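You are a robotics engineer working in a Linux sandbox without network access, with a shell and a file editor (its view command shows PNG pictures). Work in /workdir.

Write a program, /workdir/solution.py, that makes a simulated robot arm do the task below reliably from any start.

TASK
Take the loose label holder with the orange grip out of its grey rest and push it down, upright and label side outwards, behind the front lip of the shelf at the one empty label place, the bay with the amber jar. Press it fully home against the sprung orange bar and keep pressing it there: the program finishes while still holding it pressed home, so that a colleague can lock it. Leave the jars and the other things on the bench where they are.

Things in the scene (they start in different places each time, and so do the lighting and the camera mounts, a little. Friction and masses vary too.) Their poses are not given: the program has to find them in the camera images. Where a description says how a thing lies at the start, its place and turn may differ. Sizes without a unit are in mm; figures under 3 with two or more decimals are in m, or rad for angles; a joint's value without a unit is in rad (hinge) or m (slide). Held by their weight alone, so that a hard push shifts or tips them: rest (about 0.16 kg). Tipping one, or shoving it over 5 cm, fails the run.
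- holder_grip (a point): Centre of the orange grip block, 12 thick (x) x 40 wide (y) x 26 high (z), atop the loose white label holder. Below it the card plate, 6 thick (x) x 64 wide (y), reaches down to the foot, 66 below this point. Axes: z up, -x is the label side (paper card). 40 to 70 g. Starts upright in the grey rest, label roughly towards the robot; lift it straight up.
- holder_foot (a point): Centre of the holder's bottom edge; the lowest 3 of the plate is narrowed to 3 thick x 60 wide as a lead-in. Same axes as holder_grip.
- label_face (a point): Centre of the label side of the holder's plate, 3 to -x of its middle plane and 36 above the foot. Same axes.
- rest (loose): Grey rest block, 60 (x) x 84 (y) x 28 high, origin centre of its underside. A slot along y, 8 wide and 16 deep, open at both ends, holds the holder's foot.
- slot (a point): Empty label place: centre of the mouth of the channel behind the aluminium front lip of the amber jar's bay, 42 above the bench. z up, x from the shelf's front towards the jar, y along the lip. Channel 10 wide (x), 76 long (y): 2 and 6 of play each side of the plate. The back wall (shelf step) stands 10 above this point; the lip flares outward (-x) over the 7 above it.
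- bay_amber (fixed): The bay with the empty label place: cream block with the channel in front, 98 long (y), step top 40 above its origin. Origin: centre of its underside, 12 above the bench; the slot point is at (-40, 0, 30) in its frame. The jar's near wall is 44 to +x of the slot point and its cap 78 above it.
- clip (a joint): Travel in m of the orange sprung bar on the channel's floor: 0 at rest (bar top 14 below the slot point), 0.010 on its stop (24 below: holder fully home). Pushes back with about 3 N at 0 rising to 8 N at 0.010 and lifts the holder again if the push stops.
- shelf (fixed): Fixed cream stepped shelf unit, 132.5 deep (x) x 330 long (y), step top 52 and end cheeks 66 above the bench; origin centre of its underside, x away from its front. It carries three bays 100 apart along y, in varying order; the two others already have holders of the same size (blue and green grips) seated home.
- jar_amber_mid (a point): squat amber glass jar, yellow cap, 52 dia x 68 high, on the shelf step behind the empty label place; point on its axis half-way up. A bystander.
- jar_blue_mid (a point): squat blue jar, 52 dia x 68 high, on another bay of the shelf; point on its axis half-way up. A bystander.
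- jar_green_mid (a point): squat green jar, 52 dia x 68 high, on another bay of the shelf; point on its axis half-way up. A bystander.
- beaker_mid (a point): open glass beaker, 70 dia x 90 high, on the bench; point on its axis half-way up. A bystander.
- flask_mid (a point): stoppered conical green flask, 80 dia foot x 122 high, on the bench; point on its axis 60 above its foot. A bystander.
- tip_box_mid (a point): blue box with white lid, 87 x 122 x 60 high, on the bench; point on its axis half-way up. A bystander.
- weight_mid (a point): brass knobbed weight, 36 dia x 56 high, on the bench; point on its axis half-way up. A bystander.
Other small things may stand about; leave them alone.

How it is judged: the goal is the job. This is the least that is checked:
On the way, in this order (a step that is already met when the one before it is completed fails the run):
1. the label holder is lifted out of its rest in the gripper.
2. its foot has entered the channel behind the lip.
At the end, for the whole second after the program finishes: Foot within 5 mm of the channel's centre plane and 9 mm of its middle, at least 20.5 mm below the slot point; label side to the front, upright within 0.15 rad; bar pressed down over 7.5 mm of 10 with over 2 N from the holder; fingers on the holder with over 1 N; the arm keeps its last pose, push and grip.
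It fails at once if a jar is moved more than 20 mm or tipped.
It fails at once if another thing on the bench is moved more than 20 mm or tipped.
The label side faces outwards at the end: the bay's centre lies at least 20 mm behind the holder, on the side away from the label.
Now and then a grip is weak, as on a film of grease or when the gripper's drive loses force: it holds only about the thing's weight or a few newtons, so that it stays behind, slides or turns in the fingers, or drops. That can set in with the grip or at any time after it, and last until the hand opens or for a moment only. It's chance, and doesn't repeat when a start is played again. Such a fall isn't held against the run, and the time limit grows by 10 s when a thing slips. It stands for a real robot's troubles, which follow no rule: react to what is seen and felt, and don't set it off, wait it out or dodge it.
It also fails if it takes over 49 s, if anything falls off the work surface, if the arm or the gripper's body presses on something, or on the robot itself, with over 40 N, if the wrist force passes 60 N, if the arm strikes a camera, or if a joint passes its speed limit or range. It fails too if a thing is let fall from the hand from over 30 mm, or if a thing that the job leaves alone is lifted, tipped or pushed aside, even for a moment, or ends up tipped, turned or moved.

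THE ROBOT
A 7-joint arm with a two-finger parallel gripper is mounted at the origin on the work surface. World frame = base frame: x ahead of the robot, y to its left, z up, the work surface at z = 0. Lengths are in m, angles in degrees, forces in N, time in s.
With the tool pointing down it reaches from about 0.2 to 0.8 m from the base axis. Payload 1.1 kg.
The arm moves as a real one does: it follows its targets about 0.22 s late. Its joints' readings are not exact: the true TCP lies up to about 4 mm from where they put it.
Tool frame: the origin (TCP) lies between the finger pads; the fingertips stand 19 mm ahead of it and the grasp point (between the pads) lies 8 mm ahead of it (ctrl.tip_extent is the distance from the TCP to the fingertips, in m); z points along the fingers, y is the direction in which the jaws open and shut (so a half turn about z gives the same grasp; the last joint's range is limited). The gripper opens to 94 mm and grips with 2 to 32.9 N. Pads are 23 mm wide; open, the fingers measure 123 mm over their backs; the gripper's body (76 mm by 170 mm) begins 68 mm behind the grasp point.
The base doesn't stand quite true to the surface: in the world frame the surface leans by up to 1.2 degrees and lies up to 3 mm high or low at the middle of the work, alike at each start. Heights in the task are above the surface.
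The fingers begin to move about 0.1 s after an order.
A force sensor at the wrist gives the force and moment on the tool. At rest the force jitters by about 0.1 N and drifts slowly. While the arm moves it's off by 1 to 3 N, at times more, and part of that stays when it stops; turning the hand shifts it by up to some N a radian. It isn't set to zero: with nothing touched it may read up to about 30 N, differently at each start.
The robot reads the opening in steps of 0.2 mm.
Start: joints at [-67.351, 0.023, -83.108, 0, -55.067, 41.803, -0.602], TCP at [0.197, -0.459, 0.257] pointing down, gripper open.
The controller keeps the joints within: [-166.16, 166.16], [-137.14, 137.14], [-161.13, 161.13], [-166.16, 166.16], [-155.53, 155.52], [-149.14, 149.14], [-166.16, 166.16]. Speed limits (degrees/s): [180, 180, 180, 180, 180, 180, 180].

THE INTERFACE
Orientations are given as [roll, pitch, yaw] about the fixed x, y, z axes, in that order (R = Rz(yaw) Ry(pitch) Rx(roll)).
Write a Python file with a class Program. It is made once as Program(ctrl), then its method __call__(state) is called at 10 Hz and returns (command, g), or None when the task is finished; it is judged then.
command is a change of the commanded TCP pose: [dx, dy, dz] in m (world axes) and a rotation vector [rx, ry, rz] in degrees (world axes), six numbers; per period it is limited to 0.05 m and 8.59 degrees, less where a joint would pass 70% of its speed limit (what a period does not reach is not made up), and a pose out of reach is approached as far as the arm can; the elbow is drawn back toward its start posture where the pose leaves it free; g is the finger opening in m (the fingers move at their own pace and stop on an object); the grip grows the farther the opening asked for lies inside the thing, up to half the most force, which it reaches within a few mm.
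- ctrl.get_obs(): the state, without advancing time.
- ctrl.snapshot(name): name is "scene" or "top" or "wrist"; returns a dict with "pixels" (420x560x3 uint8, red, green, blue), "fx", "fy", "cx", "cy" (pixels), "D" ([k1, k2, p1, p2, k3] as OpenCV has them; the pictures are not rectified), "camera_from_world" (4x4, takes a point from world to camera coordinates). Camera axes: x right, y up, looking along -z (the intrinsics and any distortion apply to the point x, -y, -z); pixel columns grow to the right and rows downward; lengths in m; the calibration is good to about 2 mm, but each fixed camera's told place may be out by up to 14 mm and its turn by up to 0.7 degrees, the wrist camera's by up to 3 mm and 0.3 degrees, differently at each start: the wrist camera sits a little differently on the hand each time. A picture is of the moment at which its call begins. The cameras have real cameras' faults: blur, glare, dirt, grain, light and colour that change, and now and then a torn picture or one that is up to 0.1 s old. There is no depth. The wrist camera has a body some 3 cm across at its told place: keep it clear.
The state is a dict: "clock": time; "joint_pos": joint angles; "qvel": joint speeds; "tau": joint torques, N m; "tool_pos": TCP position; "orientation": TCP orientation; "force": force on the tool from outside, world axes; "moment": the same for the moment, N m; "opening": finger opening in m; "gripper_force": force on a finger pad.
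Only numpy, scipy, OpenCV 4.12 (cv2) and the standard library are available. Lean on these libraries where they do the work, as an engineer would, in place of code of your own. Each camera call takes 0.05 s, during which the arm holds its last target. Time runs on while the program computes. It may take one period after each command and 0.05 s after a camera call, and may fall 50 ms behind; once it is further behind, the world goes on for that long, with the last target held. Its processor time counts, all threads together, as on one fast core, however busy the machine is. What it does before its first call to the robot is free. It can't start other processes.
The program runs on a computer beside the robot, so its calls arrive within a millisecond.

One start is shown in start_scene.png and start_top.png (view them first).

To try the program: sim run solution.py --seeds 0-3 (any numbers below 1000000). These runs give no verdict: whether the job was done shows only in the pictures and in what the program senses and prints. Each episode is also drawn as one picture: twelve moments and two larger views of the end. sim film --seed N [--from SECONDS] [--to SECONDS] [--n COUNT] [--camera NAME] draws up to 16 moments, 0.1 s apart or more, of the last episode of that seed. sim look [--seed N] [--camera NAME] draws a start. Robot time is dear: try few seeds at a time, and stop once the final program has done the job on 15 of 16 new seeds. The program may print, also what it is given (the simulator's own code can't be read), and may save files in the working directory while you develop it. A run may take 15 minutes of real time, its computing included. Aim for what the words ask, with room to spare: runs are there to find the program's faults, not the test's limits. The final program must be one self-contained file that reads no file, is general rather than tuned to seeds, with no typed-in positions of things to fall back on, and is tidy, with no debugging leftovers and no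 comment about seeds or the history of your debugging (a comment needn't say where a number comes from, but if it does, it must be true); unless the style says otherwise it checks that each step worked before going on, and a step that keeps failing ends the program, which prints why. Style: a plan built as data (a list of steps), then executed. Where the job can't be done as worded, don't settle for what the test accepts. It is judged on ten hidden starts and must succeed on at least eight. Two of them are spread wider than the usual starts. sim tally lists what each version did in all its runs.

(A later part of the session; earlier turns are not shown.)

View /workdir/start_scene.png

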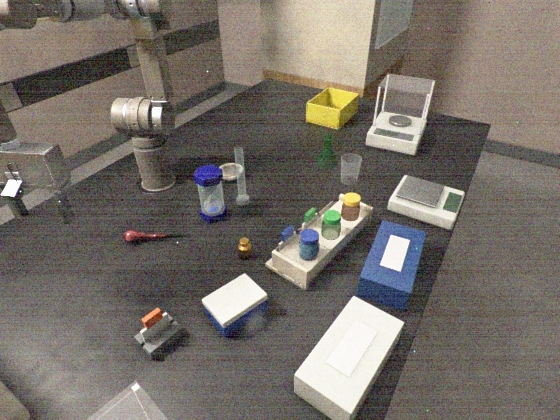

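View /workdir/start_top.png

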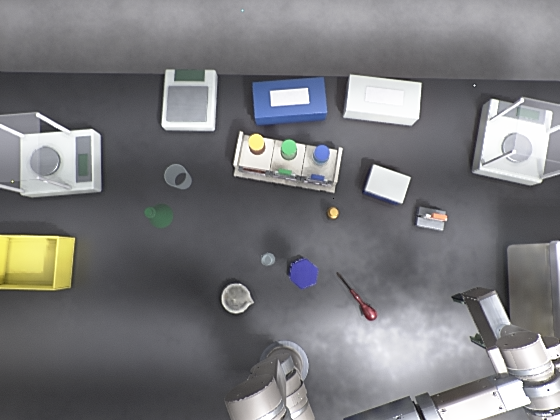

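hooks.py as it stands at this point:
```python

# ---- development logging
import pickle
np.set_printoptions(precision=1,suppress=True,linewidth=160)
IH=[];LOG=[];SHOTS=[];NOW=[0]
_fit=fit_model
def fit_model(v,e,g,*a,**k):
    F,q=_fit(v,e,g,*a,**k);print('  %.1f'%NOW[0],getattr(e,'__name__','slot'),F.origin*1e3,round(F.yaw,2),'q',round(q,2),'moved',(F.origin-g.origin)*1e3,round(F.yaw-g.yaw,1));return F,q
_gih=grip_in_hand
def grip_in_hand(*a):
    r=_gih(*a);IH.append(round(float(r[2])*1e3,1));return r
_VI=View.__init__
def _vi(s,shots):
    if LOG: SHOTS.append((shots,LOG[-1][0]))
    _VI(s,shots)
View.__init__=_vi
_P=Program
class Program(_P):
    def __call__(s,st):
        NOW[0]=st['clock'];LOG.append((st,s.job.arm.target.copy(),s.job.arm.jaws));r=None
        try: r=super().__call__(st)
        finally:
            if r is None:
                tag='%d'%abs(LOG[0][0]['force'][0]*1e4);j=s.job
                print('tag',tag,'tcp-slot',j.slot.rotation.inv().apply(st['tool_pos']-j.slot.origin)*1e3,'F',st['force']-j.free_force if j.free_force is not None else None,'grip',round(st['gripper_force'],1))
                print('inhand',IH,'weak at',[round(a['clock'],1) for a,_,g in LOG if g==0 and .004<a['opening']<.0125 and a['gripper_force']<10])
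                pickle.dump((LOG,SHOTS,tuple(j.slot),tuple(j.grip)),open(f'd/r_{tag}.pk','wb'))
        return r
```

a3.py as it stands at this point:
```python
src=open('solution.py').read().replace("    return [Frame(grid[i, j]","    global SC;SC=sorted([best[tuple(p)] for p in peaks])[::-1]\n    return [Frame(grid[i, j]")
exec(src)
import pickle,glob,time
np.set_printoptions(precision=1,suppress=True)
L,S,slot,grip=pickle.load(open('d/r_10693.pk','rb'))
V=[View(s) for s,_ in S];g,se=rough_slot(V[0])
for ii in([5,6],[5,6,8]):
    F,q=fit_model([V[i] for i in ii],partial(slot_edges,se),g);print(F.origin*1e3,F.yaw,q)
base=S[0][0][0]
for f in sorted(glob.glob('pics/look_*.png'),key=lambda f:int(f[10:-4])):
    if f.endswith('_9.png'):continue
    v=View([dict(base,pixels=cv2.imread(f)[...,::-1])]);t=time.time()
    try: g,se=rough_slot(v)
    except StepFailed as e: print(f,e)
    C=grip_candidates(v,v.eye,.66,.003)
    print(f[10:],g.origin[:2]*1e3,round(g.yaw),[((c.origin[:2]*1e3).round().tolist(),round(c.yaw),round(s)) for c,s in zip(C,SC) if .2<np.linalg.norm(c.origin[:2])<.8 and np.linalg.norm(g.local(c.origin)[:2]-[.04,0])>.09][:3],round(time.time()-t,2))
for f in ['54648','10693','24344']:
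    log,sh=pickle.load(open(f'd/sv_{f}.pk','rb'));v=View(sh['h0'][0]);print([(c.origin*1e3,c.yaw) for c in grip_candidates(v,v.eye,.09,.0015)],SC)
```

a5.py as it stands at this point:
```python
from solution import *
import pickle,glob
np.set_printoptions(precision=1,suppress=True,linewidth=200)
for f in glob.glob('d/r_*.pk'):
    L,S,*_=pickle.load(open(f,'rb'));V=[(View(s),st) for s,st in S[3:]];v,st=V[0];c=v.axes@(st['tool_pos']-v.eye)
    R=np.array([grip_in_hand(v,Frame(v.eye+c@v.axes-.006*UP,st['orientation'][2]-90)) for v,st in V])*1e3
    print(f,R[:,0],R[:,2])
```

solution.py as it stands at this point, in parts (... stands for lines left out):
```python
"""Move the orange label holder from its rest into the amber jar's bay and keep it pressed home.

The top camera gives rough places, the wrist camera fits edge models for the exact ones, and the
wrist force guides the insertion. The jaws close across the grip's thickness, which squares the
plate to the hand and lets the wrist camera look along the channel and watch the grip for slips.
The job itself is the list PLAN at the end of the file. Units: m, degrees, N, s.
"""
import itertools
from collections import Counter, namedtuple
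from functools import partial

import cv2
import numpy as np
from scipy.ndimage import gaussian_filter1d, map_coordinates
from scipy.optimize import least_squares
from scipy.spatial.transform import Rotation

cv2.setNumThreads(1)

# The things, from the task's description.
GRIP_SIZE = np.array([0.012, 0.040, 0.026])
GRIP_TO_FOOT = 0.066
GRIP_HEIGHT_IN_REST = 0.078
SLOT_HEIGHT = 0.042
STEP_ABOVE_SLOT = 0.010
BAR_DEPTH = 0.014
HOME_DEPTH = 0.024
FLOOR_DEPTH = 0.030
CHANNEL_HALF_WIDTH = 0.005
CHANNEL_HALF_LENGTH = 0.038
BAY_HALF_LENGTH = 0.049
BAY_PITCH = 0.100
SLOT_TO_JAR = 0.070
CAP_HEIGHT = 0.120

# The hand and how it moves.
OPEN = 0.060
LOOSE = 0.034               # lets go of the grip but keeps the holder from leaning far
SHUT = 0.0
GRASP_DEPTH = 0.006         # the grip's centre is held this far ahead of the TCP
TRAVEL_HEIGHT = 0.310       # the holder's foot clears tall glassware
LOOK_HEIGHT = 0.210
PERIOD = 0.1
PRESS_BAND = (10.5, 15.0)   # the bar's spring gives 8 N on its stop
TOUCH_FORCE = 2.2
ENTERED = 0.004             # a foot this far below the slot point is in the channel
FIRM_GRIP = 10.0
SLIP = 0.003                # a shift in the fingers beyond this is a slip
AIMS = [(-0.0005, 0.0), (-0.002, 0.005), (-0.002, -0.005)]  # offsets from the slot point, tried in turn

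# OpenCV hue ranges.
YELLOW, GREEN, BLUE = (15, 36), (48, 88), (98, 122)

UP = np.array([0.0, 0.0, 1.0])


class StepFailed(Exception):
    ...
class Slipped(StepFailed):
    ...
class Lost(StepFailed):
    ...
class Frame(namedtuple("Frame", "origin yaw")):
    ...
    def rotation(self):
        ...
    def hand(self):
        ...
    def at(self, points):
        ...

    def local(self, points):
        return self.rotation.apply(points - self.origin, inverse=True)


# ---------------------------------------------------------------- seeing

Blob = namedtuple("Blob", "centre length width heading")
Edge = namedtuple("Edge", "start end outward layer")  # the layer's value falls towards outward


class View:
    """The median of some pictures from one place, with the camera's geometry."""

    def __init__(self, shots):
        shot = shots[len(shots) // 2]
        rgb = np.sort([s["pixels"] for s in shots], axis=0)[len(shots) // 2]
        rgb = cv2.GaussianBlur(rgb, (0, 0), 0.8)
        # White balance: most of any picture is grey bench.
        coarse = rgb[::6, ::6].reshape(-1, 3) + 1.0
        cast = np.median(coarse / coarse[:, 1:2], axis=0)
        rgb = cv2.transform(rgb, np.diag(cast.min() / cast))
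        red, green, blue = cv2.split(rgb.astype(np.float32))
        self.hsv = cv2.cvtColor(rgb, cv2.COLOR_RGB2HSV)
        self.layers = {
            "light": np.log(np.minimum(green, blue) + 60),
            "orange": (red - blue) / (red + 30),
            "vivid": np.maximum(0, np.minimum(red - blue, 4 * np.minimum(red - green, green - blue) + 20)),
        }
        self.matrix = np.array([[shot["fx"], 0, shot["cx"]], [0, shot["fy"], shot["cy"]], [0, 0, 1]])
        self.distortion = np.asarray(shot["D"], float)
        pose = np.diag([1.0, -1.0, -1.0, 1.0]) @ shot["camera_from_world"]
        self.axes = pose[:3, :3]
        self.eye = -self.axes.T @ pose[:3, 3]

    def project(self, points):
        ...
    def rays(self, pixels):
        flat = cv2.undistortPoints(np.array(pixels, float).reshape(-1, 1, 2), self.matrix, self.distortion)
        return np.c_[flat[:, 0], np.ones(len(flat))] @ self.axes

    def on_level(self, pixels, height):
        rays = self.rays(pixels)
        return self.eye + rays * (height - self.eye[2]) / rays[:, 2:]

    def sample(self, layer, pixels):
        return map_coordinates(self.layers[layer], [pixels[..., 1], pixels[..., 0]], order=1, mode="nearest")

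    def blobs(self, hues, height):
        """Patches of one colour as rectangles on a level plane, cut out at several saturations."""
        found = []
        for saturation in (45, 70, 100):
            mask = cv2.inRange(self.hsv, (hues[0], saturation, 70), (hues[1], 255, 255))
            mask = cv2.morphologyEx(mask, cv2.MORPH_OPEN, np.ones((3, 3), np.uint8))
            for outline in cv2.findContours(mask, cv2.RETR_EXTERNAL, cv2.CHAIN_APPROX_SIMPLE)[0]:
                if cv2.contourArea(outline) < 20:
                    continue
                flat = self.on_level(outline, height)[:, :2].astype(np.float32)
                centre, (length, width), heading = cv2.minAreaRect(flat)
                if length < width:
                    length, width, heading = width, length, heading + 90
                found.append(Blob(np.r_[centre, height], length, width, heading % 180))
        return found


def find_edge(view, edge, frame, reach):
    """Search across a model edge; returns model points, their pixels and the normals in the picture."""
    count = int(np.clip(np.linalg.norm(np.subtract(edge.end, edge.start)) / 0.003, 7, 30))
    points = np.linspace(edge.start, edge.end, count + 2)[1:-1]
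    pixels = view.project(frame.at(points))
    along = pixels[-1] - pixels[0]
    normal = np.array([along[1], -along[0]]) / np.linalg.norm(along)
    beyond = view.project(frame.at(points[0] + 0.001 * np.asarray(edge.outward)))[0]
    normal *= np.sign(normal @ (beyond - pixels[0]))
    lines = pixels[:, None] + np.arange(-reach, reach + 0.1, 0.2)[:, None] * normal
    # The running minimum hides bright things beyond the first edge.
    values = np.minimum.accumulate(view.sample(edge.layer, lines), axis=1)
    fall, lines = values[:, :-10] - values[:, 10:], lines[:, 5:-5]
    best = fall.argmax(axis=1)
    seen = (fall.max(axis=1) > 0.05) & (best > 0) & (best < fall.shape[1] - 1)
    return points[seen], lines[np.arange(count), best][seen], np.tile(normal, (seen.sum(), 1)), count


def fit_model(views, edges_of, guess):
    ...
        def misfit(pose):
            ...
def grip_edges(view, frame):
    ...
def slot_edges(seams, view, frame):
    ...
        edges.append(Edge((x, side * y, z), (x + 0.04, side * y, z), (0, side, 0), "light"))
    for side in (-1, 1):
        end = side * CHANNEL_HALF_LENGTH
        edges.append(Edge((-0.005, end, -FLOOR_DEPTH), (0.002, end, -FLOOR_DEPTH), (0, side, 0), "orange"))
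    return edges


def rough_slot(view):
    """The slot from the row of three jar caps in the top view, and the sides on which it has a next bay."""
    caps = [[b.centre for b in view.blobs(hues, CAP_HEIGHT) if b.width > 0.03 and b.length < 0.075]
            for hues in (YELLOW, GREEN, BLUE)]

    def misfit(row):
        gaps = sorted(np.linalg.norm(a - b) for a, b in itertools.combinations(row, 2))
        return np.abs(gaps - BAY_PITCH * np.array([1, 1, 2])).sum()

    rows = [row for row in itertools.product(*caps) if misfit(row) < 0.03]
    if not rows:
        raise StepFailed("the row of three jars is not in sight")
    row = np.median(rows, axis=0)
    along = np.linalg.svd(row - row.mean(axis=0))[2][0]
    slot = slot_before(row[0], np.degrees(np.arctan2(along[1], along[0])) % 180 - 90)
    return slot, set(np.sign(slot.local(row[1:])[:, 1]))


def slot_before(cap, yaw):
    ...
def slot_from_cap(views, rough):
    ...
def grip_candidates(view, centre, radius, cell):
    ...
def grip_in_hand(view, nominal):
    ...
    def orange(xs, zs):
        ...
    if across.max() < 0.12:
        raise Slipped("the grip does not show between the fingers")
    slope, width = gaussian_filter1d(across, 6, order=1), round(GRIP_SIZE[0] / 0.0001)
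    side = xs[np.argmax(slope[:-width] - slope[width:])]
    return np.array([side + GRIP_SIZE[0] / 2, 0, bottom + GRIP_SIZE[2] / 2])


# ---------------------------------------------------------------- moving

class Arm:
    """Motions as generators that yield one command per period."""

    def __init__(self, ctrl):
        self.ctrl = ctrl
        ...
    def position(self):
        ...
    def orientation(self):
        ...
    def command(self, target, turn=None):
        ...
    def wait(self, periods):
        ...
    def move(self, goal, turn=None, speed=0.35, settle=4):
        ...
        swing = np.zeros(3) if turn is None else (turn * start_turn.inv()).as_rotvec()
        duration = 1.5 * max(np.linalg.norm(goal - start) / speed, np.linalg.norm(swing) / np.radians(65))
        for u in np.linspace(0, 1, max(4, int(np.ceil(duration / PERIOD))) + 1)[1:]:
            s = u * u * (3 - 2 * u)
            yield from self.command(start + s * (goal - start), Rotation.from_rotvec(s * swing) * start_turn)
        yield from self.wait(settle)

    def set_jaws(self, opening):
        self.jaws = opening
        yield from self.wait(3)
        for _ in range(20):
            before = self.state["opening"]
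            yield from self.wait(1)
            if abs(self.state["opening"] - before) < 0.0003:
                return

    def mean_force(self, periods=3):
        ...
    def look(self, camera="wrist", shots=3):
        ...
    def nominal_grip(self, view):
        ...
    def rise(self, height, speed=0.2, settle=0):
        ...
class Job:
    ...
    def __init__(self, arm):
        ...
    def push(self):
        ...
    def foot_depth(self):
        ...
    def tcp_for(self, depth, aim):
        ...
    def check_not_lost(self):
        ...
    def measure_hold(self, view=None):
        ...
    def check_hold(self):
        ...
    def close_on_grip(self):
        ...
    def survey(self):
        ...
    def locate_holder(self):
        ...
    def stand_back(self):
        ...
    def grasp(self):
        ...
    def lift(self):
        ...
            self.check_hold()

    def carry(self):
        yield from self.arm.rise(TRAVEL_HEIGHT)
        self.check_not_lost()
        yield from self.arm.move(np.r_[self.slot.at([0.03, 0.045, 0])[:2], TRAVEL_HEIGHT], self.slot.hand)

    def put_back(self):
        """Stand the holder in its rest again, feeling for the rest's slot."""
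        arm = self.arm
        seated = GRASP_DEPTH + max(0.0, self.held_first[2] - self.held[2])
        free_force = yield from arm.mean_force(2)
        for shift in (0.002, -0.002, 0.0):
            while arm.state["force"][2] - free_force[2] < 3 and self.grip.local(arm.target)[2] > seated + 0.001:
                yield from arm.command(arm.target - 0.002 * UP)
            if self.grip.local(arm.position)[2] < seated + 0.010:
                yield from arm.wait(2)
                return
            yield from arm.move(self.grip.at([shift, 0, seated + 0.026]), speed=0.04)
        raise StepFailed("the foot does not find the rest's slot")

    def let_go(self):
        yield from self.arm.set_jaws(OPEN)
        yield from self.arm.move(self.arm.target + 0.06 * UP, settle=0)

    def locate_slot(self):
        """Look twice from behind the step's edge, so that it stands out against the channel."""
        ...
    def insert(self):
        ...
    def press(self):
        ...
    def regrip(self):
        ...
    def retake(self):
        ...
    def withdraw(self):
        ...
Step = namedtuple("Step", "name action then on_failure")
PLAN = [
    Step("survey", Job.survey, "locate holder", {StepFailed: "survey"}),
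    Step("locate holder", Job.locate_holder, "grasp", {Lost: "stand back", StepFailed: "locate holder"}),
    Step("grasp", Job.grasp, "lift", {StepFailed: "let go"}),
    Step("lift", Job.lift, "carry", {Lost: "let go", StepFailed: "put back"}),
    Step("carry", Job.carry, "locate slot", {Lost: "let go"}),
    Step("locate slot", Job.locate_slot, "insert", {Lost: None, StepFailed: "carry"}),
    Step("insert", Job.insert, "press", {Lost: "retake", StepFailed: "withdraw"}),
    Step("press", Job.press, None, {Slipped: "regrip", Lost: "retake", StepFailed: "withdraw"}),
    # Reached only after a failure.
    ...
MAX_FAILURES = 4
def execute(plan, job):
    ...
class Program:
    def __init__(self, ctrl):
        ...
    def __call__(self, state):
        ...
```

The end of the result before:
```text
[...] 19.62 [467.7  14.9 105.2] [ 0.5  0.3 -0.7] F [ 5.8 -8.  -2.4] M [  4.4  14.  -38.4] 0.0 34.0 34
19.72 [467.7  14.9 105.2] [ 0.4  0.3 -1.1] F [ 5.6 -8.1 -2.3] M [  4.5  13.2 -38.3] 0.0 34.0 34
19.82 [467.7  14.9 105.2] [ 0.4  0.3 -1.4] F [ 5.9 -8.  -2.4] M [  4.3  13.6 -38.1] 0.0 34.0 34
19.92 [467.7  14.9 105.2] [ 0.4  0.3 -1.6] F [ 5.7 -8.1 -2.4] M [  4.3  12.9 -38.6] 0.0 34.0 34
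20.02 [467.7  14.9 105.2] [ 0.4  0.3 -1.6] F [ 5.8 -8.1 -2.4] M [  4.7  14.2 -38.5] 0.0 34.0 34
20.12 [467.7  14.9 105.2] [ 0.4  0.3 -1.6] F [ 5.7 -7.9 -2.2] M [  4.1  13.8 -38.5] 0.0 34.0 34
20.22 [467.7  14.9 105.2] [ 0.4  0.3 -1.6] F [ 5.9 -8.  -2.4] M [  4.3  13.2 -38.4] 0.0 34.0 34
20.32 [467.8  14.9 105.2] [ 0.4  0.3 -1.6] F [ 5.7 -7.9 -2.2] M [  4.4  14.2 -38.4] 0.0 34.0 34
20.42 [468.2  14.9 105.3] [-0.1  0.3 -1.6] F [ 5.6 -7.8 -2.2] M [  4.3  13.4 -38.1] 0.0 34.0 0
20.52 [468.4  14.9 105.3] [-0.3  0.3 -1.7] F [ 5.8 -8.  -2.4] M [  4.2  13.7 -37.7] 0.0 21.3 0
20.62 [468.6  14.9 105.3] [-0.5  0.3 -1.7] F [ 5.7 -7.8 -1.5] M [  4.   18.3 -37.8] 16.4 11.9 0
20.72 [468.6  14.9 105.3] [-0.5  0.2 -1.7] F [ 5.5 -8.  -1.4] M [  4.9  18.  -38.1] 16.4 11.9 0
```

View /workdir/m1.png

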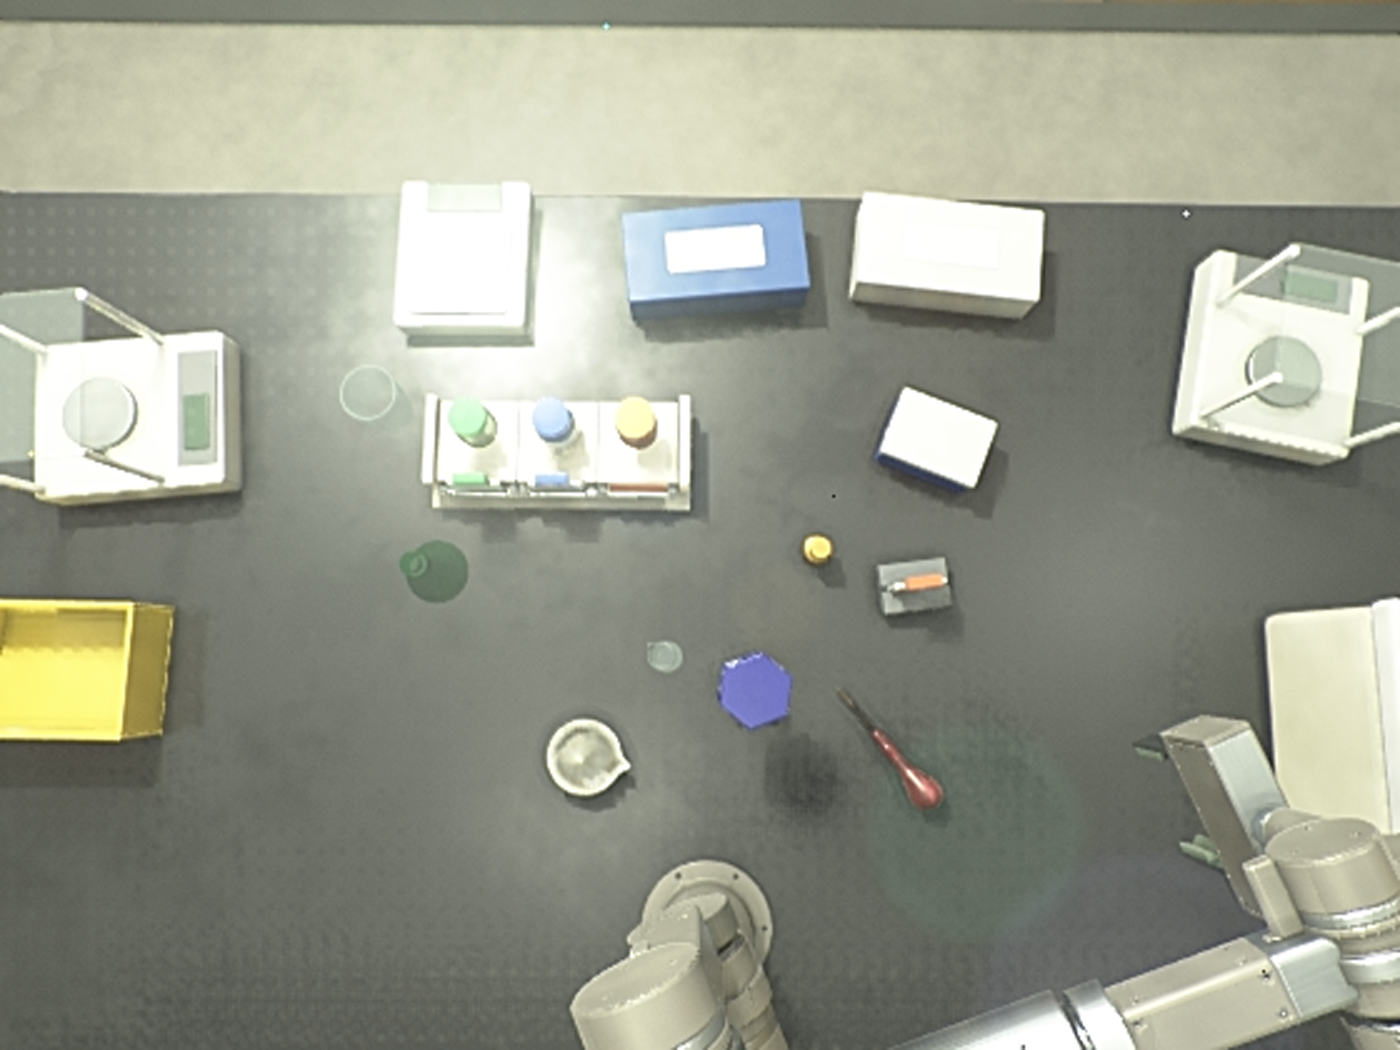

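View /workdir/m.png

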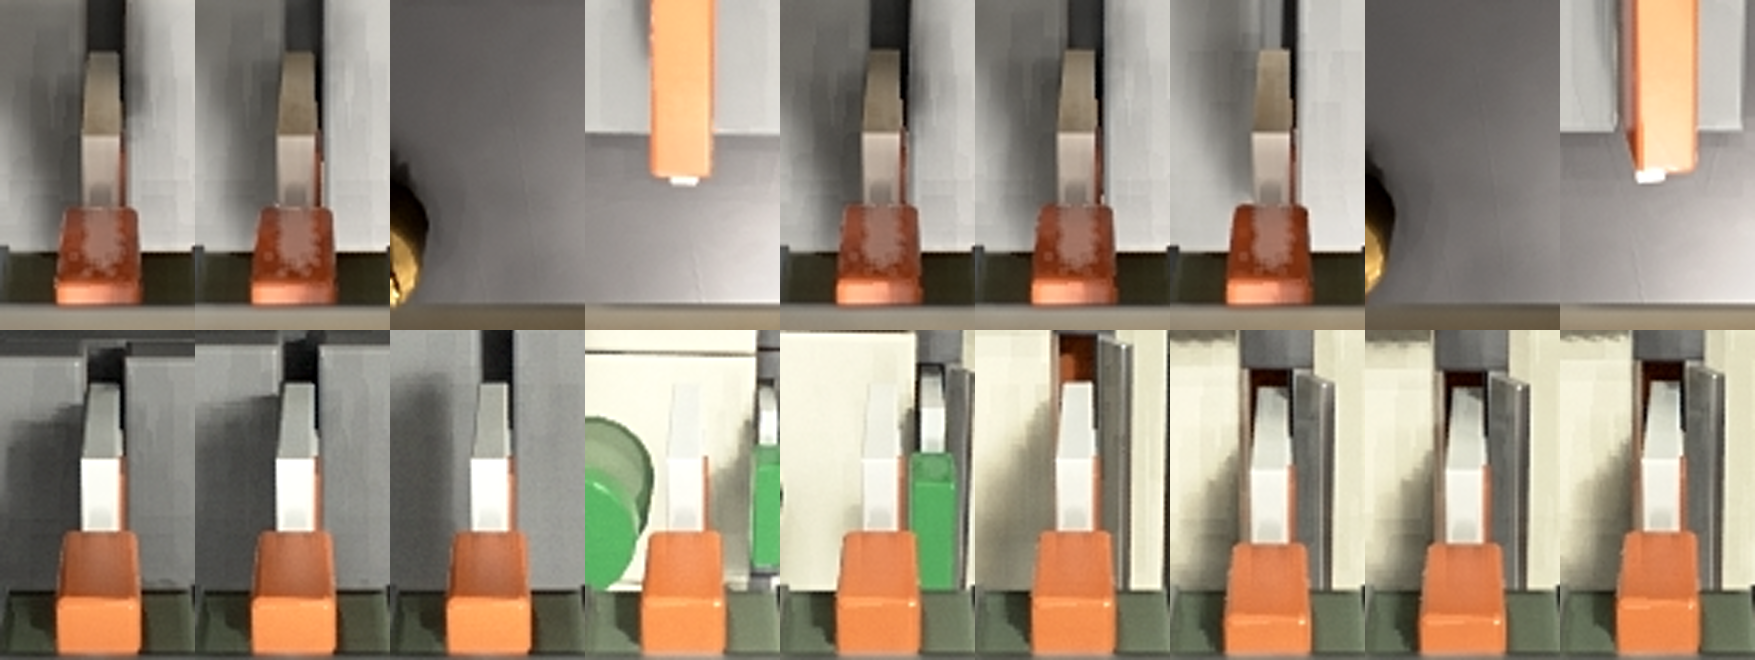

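```bash
cd /workdir; python3 - <<'E'
s=open('solution.py').read()
def rep(a,b):
    global s
    assert s.count(a)==1,(a,s.count(a)); s=s.replace(a,b)
def between(a,b,new):
    global s
    i=s.index(a);j=s.index(b,i);s=s[:i]+new+s[j:]
between("# OpenCV hue ranges.","UP = np","")
rep("CAP_HEIGHT = 0.120\n","CAP_HEIGHT = 0.120\nCAP_RADIUS = 0.023\n")
rep("# The things, from the task's description.","# Sizes of the things.")
rep('Blob = namedtuple("Blob", "centre length width heading")\n','Peak = namedtuple("Peak", "score place kernel")\n')
rep("        self.hsv = cv2.cvtColor(rgb, cv2.COLOR_RGB2HSV)\n","")
rep('''green - blue) + 20)),
''','''green - blue) + 20)),
            "yellow": np.maximum(0, np.minimum(red, green) - blue),
            "green": np.maximum(0, green - np.maximum(red, blue)),
            "blue": np.maximum(0, blue - np.maximum(red, green)),
''')
between("    def rays(","    def sample(","")
between("    def blobs(","def find_edge",'''    def peaks(self, layer, kernels_of, centre, radius, cell):
        """Best matches of some kernels, best first, on a level map of a layer around centre."""
        size = 5 * round(2 * radius / cell / 5)
        ticks = (np.arange(size) - size // 2) * cell
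        grid = np.stack(np.broadcast_arrays(centre[0] + ticks, centre[1] + ticks[:, None], centre[2]), axis=-1)
        pixels = self.project(grid[2::5, 2::5]).reshape(size // 5, -1, 2).astype(np.float32)
        plan = cv2.remap(self.layers[layer], cv2.resize(pixels, (size, size)), None, cv2.INTER_LINEAR,
                         borderMode=cv2.BORDER_REPLICATE)
        half = round(0.038 / cell)
        x, y = np.meshgrid(*[np.arange(-half, half + 1) * cell] * 2)
        scores = np.array([cv2.filter2D(plan, -1, kernel) for kernel in kernels_of(x, y)])
        best = scores.max(axis=0)
        tops = np.argwhere((best == cv2.dilate(best, np.ones(x.shape, np.uint8))) & (best > 4))
        return sorted((Peak(best[i, j], grid[i, j], scores[:, i, j].argmax()) for i, j in tops),
                      key=lambda peak: -peak.score)


''')
between("def rough_slot","# ---------------------------------------------------------------- moving",'''def cap_kernels(x, y):
    beyond = np.hypot(x, y) - CAP_RADIUS
    disc, ring = beyond < 0, (beyond > 0.002) & (beyond < 0.012)
    return [disc / disc.sum() - ring / ring.sum()]


def grip_kernels(x, y):
    for yaw in np.radians(GRIP_YAWS):
        across, along = np.abs(x * np.cos(yaw) + y * np.sin(yaw)), np.abs(y * np.cos(yaw) - x * np.sin(yaw))
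        beyond = np.maximum(across - GRIP_SIZE[0] / 2, along - GRIP_SIZE[1] / 2)
        block, ring = beyond < 0, (beyond > 0.002) & (beyond < 0.010)
        flanks = ring & (along < GRIP_SIZE[1] / 3)  # these tell the grip from round things
        yield block / block.sum() - 0.8 * ring / ring.sum() - flanks / flanks.sum()


def slot_before(cap, yaw):
    return Frame(Frame(cap, yaw).at([-SLOT_TO_JAR, 0, SLOT_HEIGHT - CAP_HEIGHT]), yaw)


def rough_slot(view):
    """The slot from the row of three jar caps in the top view, and the sides on which it has a next bay."""
    caps = [view.peaks(colour, cap_kernels, np.r_[view.eye[:2], CAP_HEIGHT], 0.6, 0.003)[:12]
            for colour in ("yellow", "green", "blue")]

    def in_a_row(row):
        places = [cap.place for cap in row]
        return any(abs(math.dist(places[i - 1], places[i - 2]) - 2 * BAY_PITCH) < 0.015
                   and math.dist((places[i - 1] + places[i - 2]) / 2, places[i]) < 0.012 for i in range(3))

    rows = list(filter(in_a_row, itertools.product(*caps)))
    if not rows:
        raise StepFailed("the row of three jars is not in sight")
    row = np.array([cap.place for cap in max(rows, key=lambda row: math.prod(cap.score for cap in row))])
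    along = np.linalg.svd(row - row.mean(axis=0))[2][0]
    slot = slot_before(row[0], np.degrees(np.arctan2(along[1], along[0])) % 180 - 90)
    return slot, set(np.sign(slot.local(row[1:])[:, 1]))


def slot_from_cap(view, rough):
    """A better guess at the slot from the yellow cap in a wrist view; the rough one if no cap shows."""
    caps = view.peaks("yellow", cap_kernels, np.r_[rough.at([SLOT_TO_JAR, 0, 0])[:2], CAP_HEIGHT], 0.075, 0.001)
    return slot_before(caps[0].place, rough.yaw) if caps else rough


def grip_candidates(view, centre, radius, cell):
    """Places around centre that look like the upright grip from above, best first, label towards the robot."""
    to_top = GRIP_SIZE[2] / 2 * UP
    return [Frame(peak.place - to_top, GRIP_YAWS[peak.kernel])
            for peak in view.peaks("vivid", grip_kernels, centre + to_top, radius, cell) if peak.score > 10]


def grip_in_hand(view, nominal):
    """Offset of the held grip from its nominal frame, from the end face turned to the wrist camera."""
    def orange(xs, zs):
        x, z = np.meshgrid(xs, zs)
        face = np.c_[x.ravel(), np.full(x.size, -GRIP_SIZE[1] / 2), z.ravel()]
        return view.sample("orange", view.project(nominal.at(face))).reshape(x.shape).clip(0)

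    zs = np.arange(-0.050, 0.008, 0.0005)
    face = orange(np.linspace(-0.005, 0.005, 21), zs)
    # The grip's lower edge has the colourless plate under it; a highlight on the grip has not.
    under = uniform_filter1d(face[:, 6:-6].mean(axis=1), 31, origin=15)
    rise = gaussian_filter1d(face.mean(axis=1), 3, order=1)
    bottom = zs[np.argmax(rise * np.clip(1 - under / (face.max() + 1e-6), 0, 1) ** 2)]
    xs = np.arange(-0.012, 0.012, 0.0001)
    across = orange(xs, bottom + np.linspace(0.003, 0.012, 7)).mean(axis=0)
    if across.max() < 0.12:
        raise Slipped("the grip does not show between the fingers")
    slope, width = gaussian_filter1d(across, 6, order=1), round(GRIP_SIZE[0] / 0.0001)
    side = xs[np.argmax(slope[:-width] - slope[width:])]
    return np.array([side + GRIP_SIZE[0] / 2, 0, bottom + GRIP_SIZE[2] / 2])


''')
rep("import itertools\n","import itertools\nimport math\n")
rep("map_coordinates\nfrom","map_coordinates, uniform_filter1d\nfrom")
rep("UP = np","GRIP_YAWS = np.arange(-80.0, 81.0, 10.0)\nUP = np")
between("    def put_back","    def let_go",'''    def put_back(self):
        """Lower the holder until it is felt to stand in its rest, or the hand is where it took it."""
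        arm = self.arm
        seated = GRASP_DEPTH + max(0.0, self.held_first[2] - self.held[2])
        free_force = yield from arm.mean_force(2)
        for shift in (0.002, -0.002, 0.0):
            while arm.state["force"][2] - free_force[2] < 3 and self.grip.local(arm.target)[2] > GRASP_DEPTH + 0.001:
                yield from arm.command(arm.target - 0.0015 * UP)
            yield from arm.halt_descent()
            if self.grip.local(arm.position)[2] < seated + 0.010:
                return
            yield from arm.move(self.grip.at([shift, 0, seated + 0.026]), speed=0.04)
        raise StepFailed("the foot does not find the rest's slot")

''')
rep('''    def set_jaws''','''    def halt_descent(self):
        """Take back the lead that the target has over the arm, so that it does not turn into force."""
        yield from self.command(np.r_[self.target[:2], max(self.target[2], self.position[2] - 0.002)])

    def set_jaws''')
open('solution.py','w').write(s)
h=open('hooks.py').read().replace("if r is None:","if r is None and s.job.grip is not None:").replace("a['gripper_force']<10]","a['gripper_force']<15][::3]");open('hooks.py','w').write(h)
E
sed -i 's/for s,st in S\[3:\]\]/for s,st in S[3:] if st["opening"]<.013]/' a5.py; python3 a5.py
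cat > a3.py <<'E'
from solution import *
import pickle,glob,time
np.set_printoptions(precision=1,suppress=True,linewidth=200)
for f in glob.glob('d/r_*.pk'):
    L,S,slot,grip=pickle.load(open(f,'rb'));g,se=rough_slot(View(S[0][0]));F=Frame(*slot)
    V=[View(s) for s,st in S[3:] if st['tool_pos'][2]>.2 and st['opening']<.013 and np.linalg.norm((st['tool_pos']-slot[0])[:2])<.1]
    print(f,F.local(g.origin)[:2]*1e3,round(g.yaw-F.yaw,1),[F.local(slot_from_cap(v,g).origin)[:2]*1e3 for v in V], 'weak',[round(a['clock'],1) for a,_,j in L if j==0 and .004<a['opening']<.0125 and a['gripper_force']<15][::4])
base=S[0][0][0]
for f in sorted(glob.glob('pics/look_*.png'),key=lambda f:int(f[10:-4])):
    if f.endswith('_9.png'):continue
    v=View([dict(base,pixels=cv2.imread(f)[...,::-1])]);t=time.time()
    try: g,se=rough_slot(v)
    except StepFailed as e: print(f,e);continue
    C=v.peaks('vivid',grip_kernels,np.r_[v.eye[:2],.091],.66,.003)
    print(f[10:],g.origin[:2]*1e3,round(g.yaw),[((c.place[:2]*1e3).round().tolist(),round(c.score)) for c in C if .2<np.linalg.norm(c.place[:2])<.75 and np.linalg.norm(g.local(c.place)[:2]-[.04,0])>.09][:2],round(time.time()-t,2))
E
for s in $(seq 50 69); do sim look --seed $s --camera top >/dev/null; done; python3 a3.py
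```

```text
d/r_4720.pk [-0.5 -0.6 -0.6 -0.6 -0.7 -0.5 -0.6 -0.6 -0.6 -0.6 -0.9 -0.8 -0.8 -0.8 -0.8 -0.8] [ 1.5  1.5  0.5  0.5  0.5  0.   0.   0.5  0.   0.   0.   0.   0.  -4.  -4.  -4. ]
d/r_2960.pk [-0.4 -0.5 -0.5 -0.6 -0.7 -0.6 -0.7 -0.6 -0.6 -0.7] [-0.5  0.   0.   0.   0.   0.   0.  -0.5 -0.5 -0.5]
d/r_34620.pk [-0.7 -0.6 -0.6 -0.6 -0.6 -0.1 -0.8 -0.9 -0.9 -1. ] [-2.  -2.5 -2.  -2.5 -2.5 -2.5 -2.  -2.  -2.  -2.5]
d/r_10693.pk [-1.1 -1.2 -1.  -1.  -1.  -1.2 -1.2] [-1.5 -1.5 -2.  -2.  -1.5 -1.5 -1.5]
d/r_3574.pk [-1.1 -1.1 -1.3 -1.2 -0.5 -1.2 -1.  -1.  -1. ] [0.5 0.5 1.  1.  1.  0.5 0.5 0.5 0.5]
d/r_10687.pk [-0.5 -0.6 -0.6 -0.5 -0.1 -0.1 -3.2 -0.7 -0.7 -0.7] [-0.5 -0.5 -0.5 -1.  -0.5 -0.5 -0.5 -0.5 -0.5 -0.5]
d/r_27799.pk [-0.9 -1.  -1.  -1.  -1.  -0.6 -1.2 -1.  -1.  -1. ] [2.  2.  2.5 2.5 2.5 2.5 2.5 2.5 2.5 2.5]
d/r_48863.pk [-0.6 -0.6 -0.6 -0.8 -0.7 -0.7 -0.6 -0.6 -0.7 -0.7 -0.7] [-1.  -1.  -1.  -1.  -1.5 -1.5  3.5  3.5 -1.5 -1.5 -1.5]
d/r_19923.pk [-0.  -0.1 -0.1 -0.2  0.1  0.1 -0.1 -0.1 -0.  -0.1 -0.1 -0.2] [-0.5 -3.  -3.  -3.  -3.  -3.  -3.  -3.  -3.  -3.5 -3.5 -3.5]
d/r_50315.pk [-2.4 -2.4 -2.5 -2.5 -2.6 -2.8 -2.7 -2.6 -2.6 -2.6] [-2.5 -2.5 -2.  -2.  -2.  -2.  -1.5 -1.5 -1.5 -1.5]
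d/r_57095.pk [-0.3 -0.3 -0.2 -0.3 -0.3 -0.3 -0.2 -0.2 -0.2] [ 0.5  0.5  0.5 -0.5 -0.5  0.5  0.5  0.5  0.5]
d/r_9458.pk [0.5 0.4 0.4 0.3 0.2 0.1 0.2 0.2 0.1] [-0.5 -0.5 -0.5 -1.  -1.  -0.5 -0.5 -0.5 -0.5]
d/r_12112.pk [-1.6 -1.7 -1.7 -1.8 -1.2 -1.6 -1.6 -1.6 -1.6] [1.  1.  1.  0.5 1.  1.  1.  1.  0.5]
d/r_71308.pk [0.5 0.5 0.8 0.7 0.4 0.6 0.5 0.4 0.5 0.4] [-1.5 -1.5 -1.5 -2.  -2.  -2.  -1.5 -2.  -2.  -2. ]
d/r_43752.pk [0.9 0.9 1.  1.  1.  1.  1.1 1.1 1.  1. ] [0.5 0.5 0.5 0.5 0.5 0.5 0.5 0.5 0.5 0.5]
d/r_48636.pk [ 0.1  0.1  0.1  0.1  0.1  0.1 -0.2 -0.2 -0.2] [ 1.  -1.5 -1.5 -2.  -2.  -2.  -2.  -2.  -2. ]
d/r_4720.pk [-0.2 -8.2] -0.3 [array([ 0.5, -0.1]), array([-0.5,  0.8])] weak []
d/r_2960.pk [0.9 4.7] 0.9 [array([-0.4, -0.6]), array([-0.4, -0.6])] weak []
d/r_34620.pk [-0.2  2.2] 0.9 [array([ 1.2, -0.6]), array([ 1.2, -0.6])] weak []
d/r_10693.pk [-1.2  1.8] 0.7 [array([ 0. , -0.1]), array([-0.1,  0.9]), array([-0.1,  0.9])] weak []
d/r_3574.pk [-2.1 -9.5] -0.2 [array([1. , 0.2]), array([-0. ,  0.3])] weak []
d/r_10687.pk [-12.9  -4. ] 1.7 [array([ 0.1, -1.4]), array([ 0.1, -1.4])] weak []
d/r_27799.pk [3.  0.7] 0.7 [array([ 0.4, -1.8]), array([-0.4, -0.6])] weak []
d/r_48863.pk [ 2.3 -0.6] 1.2 [array([ 1.3, -1.6]), array([ 0.3, -1.5])] weak [6.9, 7.3, 7.9, 8.3, 8.7, 9.1, 9.5, 9.9, 10.3, 10.7, 11.1, 11.6, 12.0, 12.4, 12.8, 13.4, 13.8, 14.2, 14.6, 15.1, 15.5, 15.9, 16.3, 16.7, 17.1, 17.5]
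d/r_19923.pk [-0.3 26.8] -0.6 [array([0.1, 1.8]), array([0.1, 1.8])] weak [5.7, 6.1]
d/r_50315.pk [20.6  5.6] 1.6 [array([ 0.8, -1. ]), array([-0.2, -2. ])] weak []
d/r_57095.pk [  0.1 -21.5] 0.6 [array([ 0.4, -1.8]), array([-0.8, -1.1])] weak []
d/r_9458.pk [-16.5   3.6] 0.5 [array([-0.2, -1.3]), array([-0.4, -0.3])] weak []
d/r_12112.pk [ 5.9 23.1] 0.8 [array([ 0.9, -0.4]), array([-0.3, -1.2])] weak []
d/r_71308.pk [-6.9 -8.7] 0.5 [array([ 0.6, -1.2]), array([ 0.7, -0.2])] weak []
d/r_43752.pk [-11.3  21.9] 0.7 [array([0.5, 3.1]), array([0.3, 4.1])] weak []
d/r_48636.pk [12.4 12.7] -0.1 [array([0.6, 0.4]), array([-0.4,  0.3])] weak [6.2, 6.6]
1.png [565.5 102.9] -16 [([408.0, -363.0], 56), ([240.0, -198.0], 8)] 0.12
2.png [504.6   4.8] 13 [([381.0, -447.0], 67), ([174.0, -261.0], 8)] 0.12
3.png [546.8 109.3] -14 [([366.0, -381.0], 62), ([192.0, -231.0], 11)] 0.12
4.png [ 577.8 -133.5] 1 [([486.0, -411.0], 64), ([606.0, 114.0], 9)] 0.12
5.png [591.9 193.5] -14 [([402.0, -198.0], 59), ([477.0, -192.0], 15)] 0.11
6.png [638.3 130.8] -7 [([432.0, -378.0], 69), ([486.0, -126.0], 12)] 0.12
7.png [479.1 128.8] -5 [([330.0, -345.0], 57), ([378.0, -114.0], 20)] 0.12
8.png [542.9 -51.1] -10 [([405.0, -411.0], 61), ([444.0, -192.0], 16)] 0.12
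10.png [517.8 219.6] -1 [([366.0, -297.0], 67), ([492.0, -21.0], 9)] 0.12
11.png [438.3 -51.9] -12 [([288.0, -339.0], 60), ([390.0, -147.0], 20)] 0.12
12.png [572.  144.4] 4 [([468.0, -333.0], 68), ([546.0, 27.0], 8)] 0.12
13.png [613.1 -90.7] -15 [([510.0, -369.0], 54), ([477.0, -204.0], 15)] 0.12
14.png [592.9  -0.4] -3 [([462.0, -345.0], 60), ([480.0, -174.0], 10)] 0.12
15.png [607.9 243.8] -3 [([501.0, -237.0], 52), ([207.0, -243.0], 13)] 0.12
16.png [601.9 -46.6] 3 [([456.0, -309.0], 65), ([564.0, 84.0], 13)] 0.12
17.png [572.4 105. ] -8 [([375.0, -267.0], 66), ([516.0, -171.0], 10)] 0.12
18.png [475.2  29.5] -15 [([381.0, -264.0], 63), ([600.0, 246.0], 8)] 0.12
19.png [506.3 -70.3] -7 [([417.0, -366.0], 48), ([402.0, -225.0], 13)] 0.11
20.png [518.   -8.6] 4 [([396.0, -429.0], 22), ([411.0, -153.0], 14)] 0.11
21.png [604.9 -57.3] -3 [([477.0, -285.0], 49), ([450.0, -132.0], 20)] 0.11
22.png [566.1 182.6] -5 [([441.0, -342.0], 54), ([603.0, 60.0], 9)] 0.11
23.png [539.7 -88.4] -9 [([450.0, -363.0], 56), ([303.0, 657.0], 12)] 0.11
24.png [535.8 147.5] 2 [([393.0, -354.0], 47), ([177.0, -231.0], 9)] 0.12
25.png [519.5  -7. ] 13 [([366.0, -384.0], 58), ([249.0, 657.0], 14)] 0.12
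26.png [629.2 -47.3] -6 [([483.0, -339.0], 56), ([525.0, -114.0], 14)] 0.12
27.png [611.2  88.3] 6 [([447.0, -432.0], 51), ([510.0, -150.0], 19)] 0.12
28.png [586.8 100.5] 1 [([429.0, -243.0], 61), ([498.0, -168.0], 22)] 0.12
29.png [503.3  86. ] -7 [([354.0, -405.0], 65), ([393.0, -192.0], 13)] 0.11
30.png [559.8  72.6] -1 [([429.0, -276.0], 59), ([282.0, 657.0], 12)] 0.11
31.png [615.7 -40.7] 13 [([462.0, -402.0], 56), ([240.0, -204.0], 7)] 0.12
32.png [525.1  63.9] -11 [([384.0, -231.0], 49), ([273.0, -168.0], 21)] 0.11
33.png [562.1  56.3] -15 [([405.0, -306.0], 39), ([453.0, -186.0], 14)] 0.11
34.png [549.5 182.3] 13 [([447.0, -261.0], 56), ([450.0, -150.0], 15)] 0.11
35.png [622.8  37.5] 1 [([483.0, -402.0], 41), ([24.0, -660.0], 10)] 0.11
36.png [605.8 146.1] -9 [([489.0, -198.0], 62), ([261.0, -198.0], 10)] 0.11
37.png [602.3 123.1] 7 [([507.0, -285.0], 34), ([477.0, -138.0], 31)] 0.11
38.png [518.1  -0.3] -5 [([405.0, -441.0], 58), ([462.0, -204.0], 7)] 0.1
39.png [602.9 102.1] -10 [([453.0, -438.0], 50), ([606.0, -0.0], 15)] 0.1
40.png [572.2 207.6] -6 [([450.0, -180.0], 62), ([231.0, -189.0], 10)] 0.1
41.png [510.4 -69.2] 12 [([327.0, -339.0], 34), ([303.0, 657.0], 16)] 0.11
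42.png [545.1 188.3] 5 [([441.0, -180.0], 68), ([507.0, 312.0], 8)] 0.11
43.png [581.3 175.8] -7 [([471.0, -213.0], 62), ([678.0, 309.0], 8)] 0.11
44.png [619.8 161.5] 0 [([516.0, -351.0], 62), ([444.0, -150.0], 8)] 0.11
45.png [587.1  50.6] -5 [([477.0, -294.0], 44), ([432.0, -138.0], 30)] 0.11
46.png [518.9 101.7] -10 [([462.0, -228.0], 59), ([204.0, -228.0], 19)] 0.11
47.png [508.9 107.5] 3 [([345.0, -378.0], 67), ([492.0, -105.0], 9)] 0.12
48.png [572.4 269.7] -8 [([432.0, -216.0], 60), ([567.0, 141.0], 8)] 0.12
49.png [467.  165.4] 4 [([321.0, -357.0], 40), ([423.0, -162.0], 26)] 0.12
50.png [ 530.2 -112.8] 6 [([387.0, -375.0], 64), ([183.0, -261.0], 20)] 0.12
```

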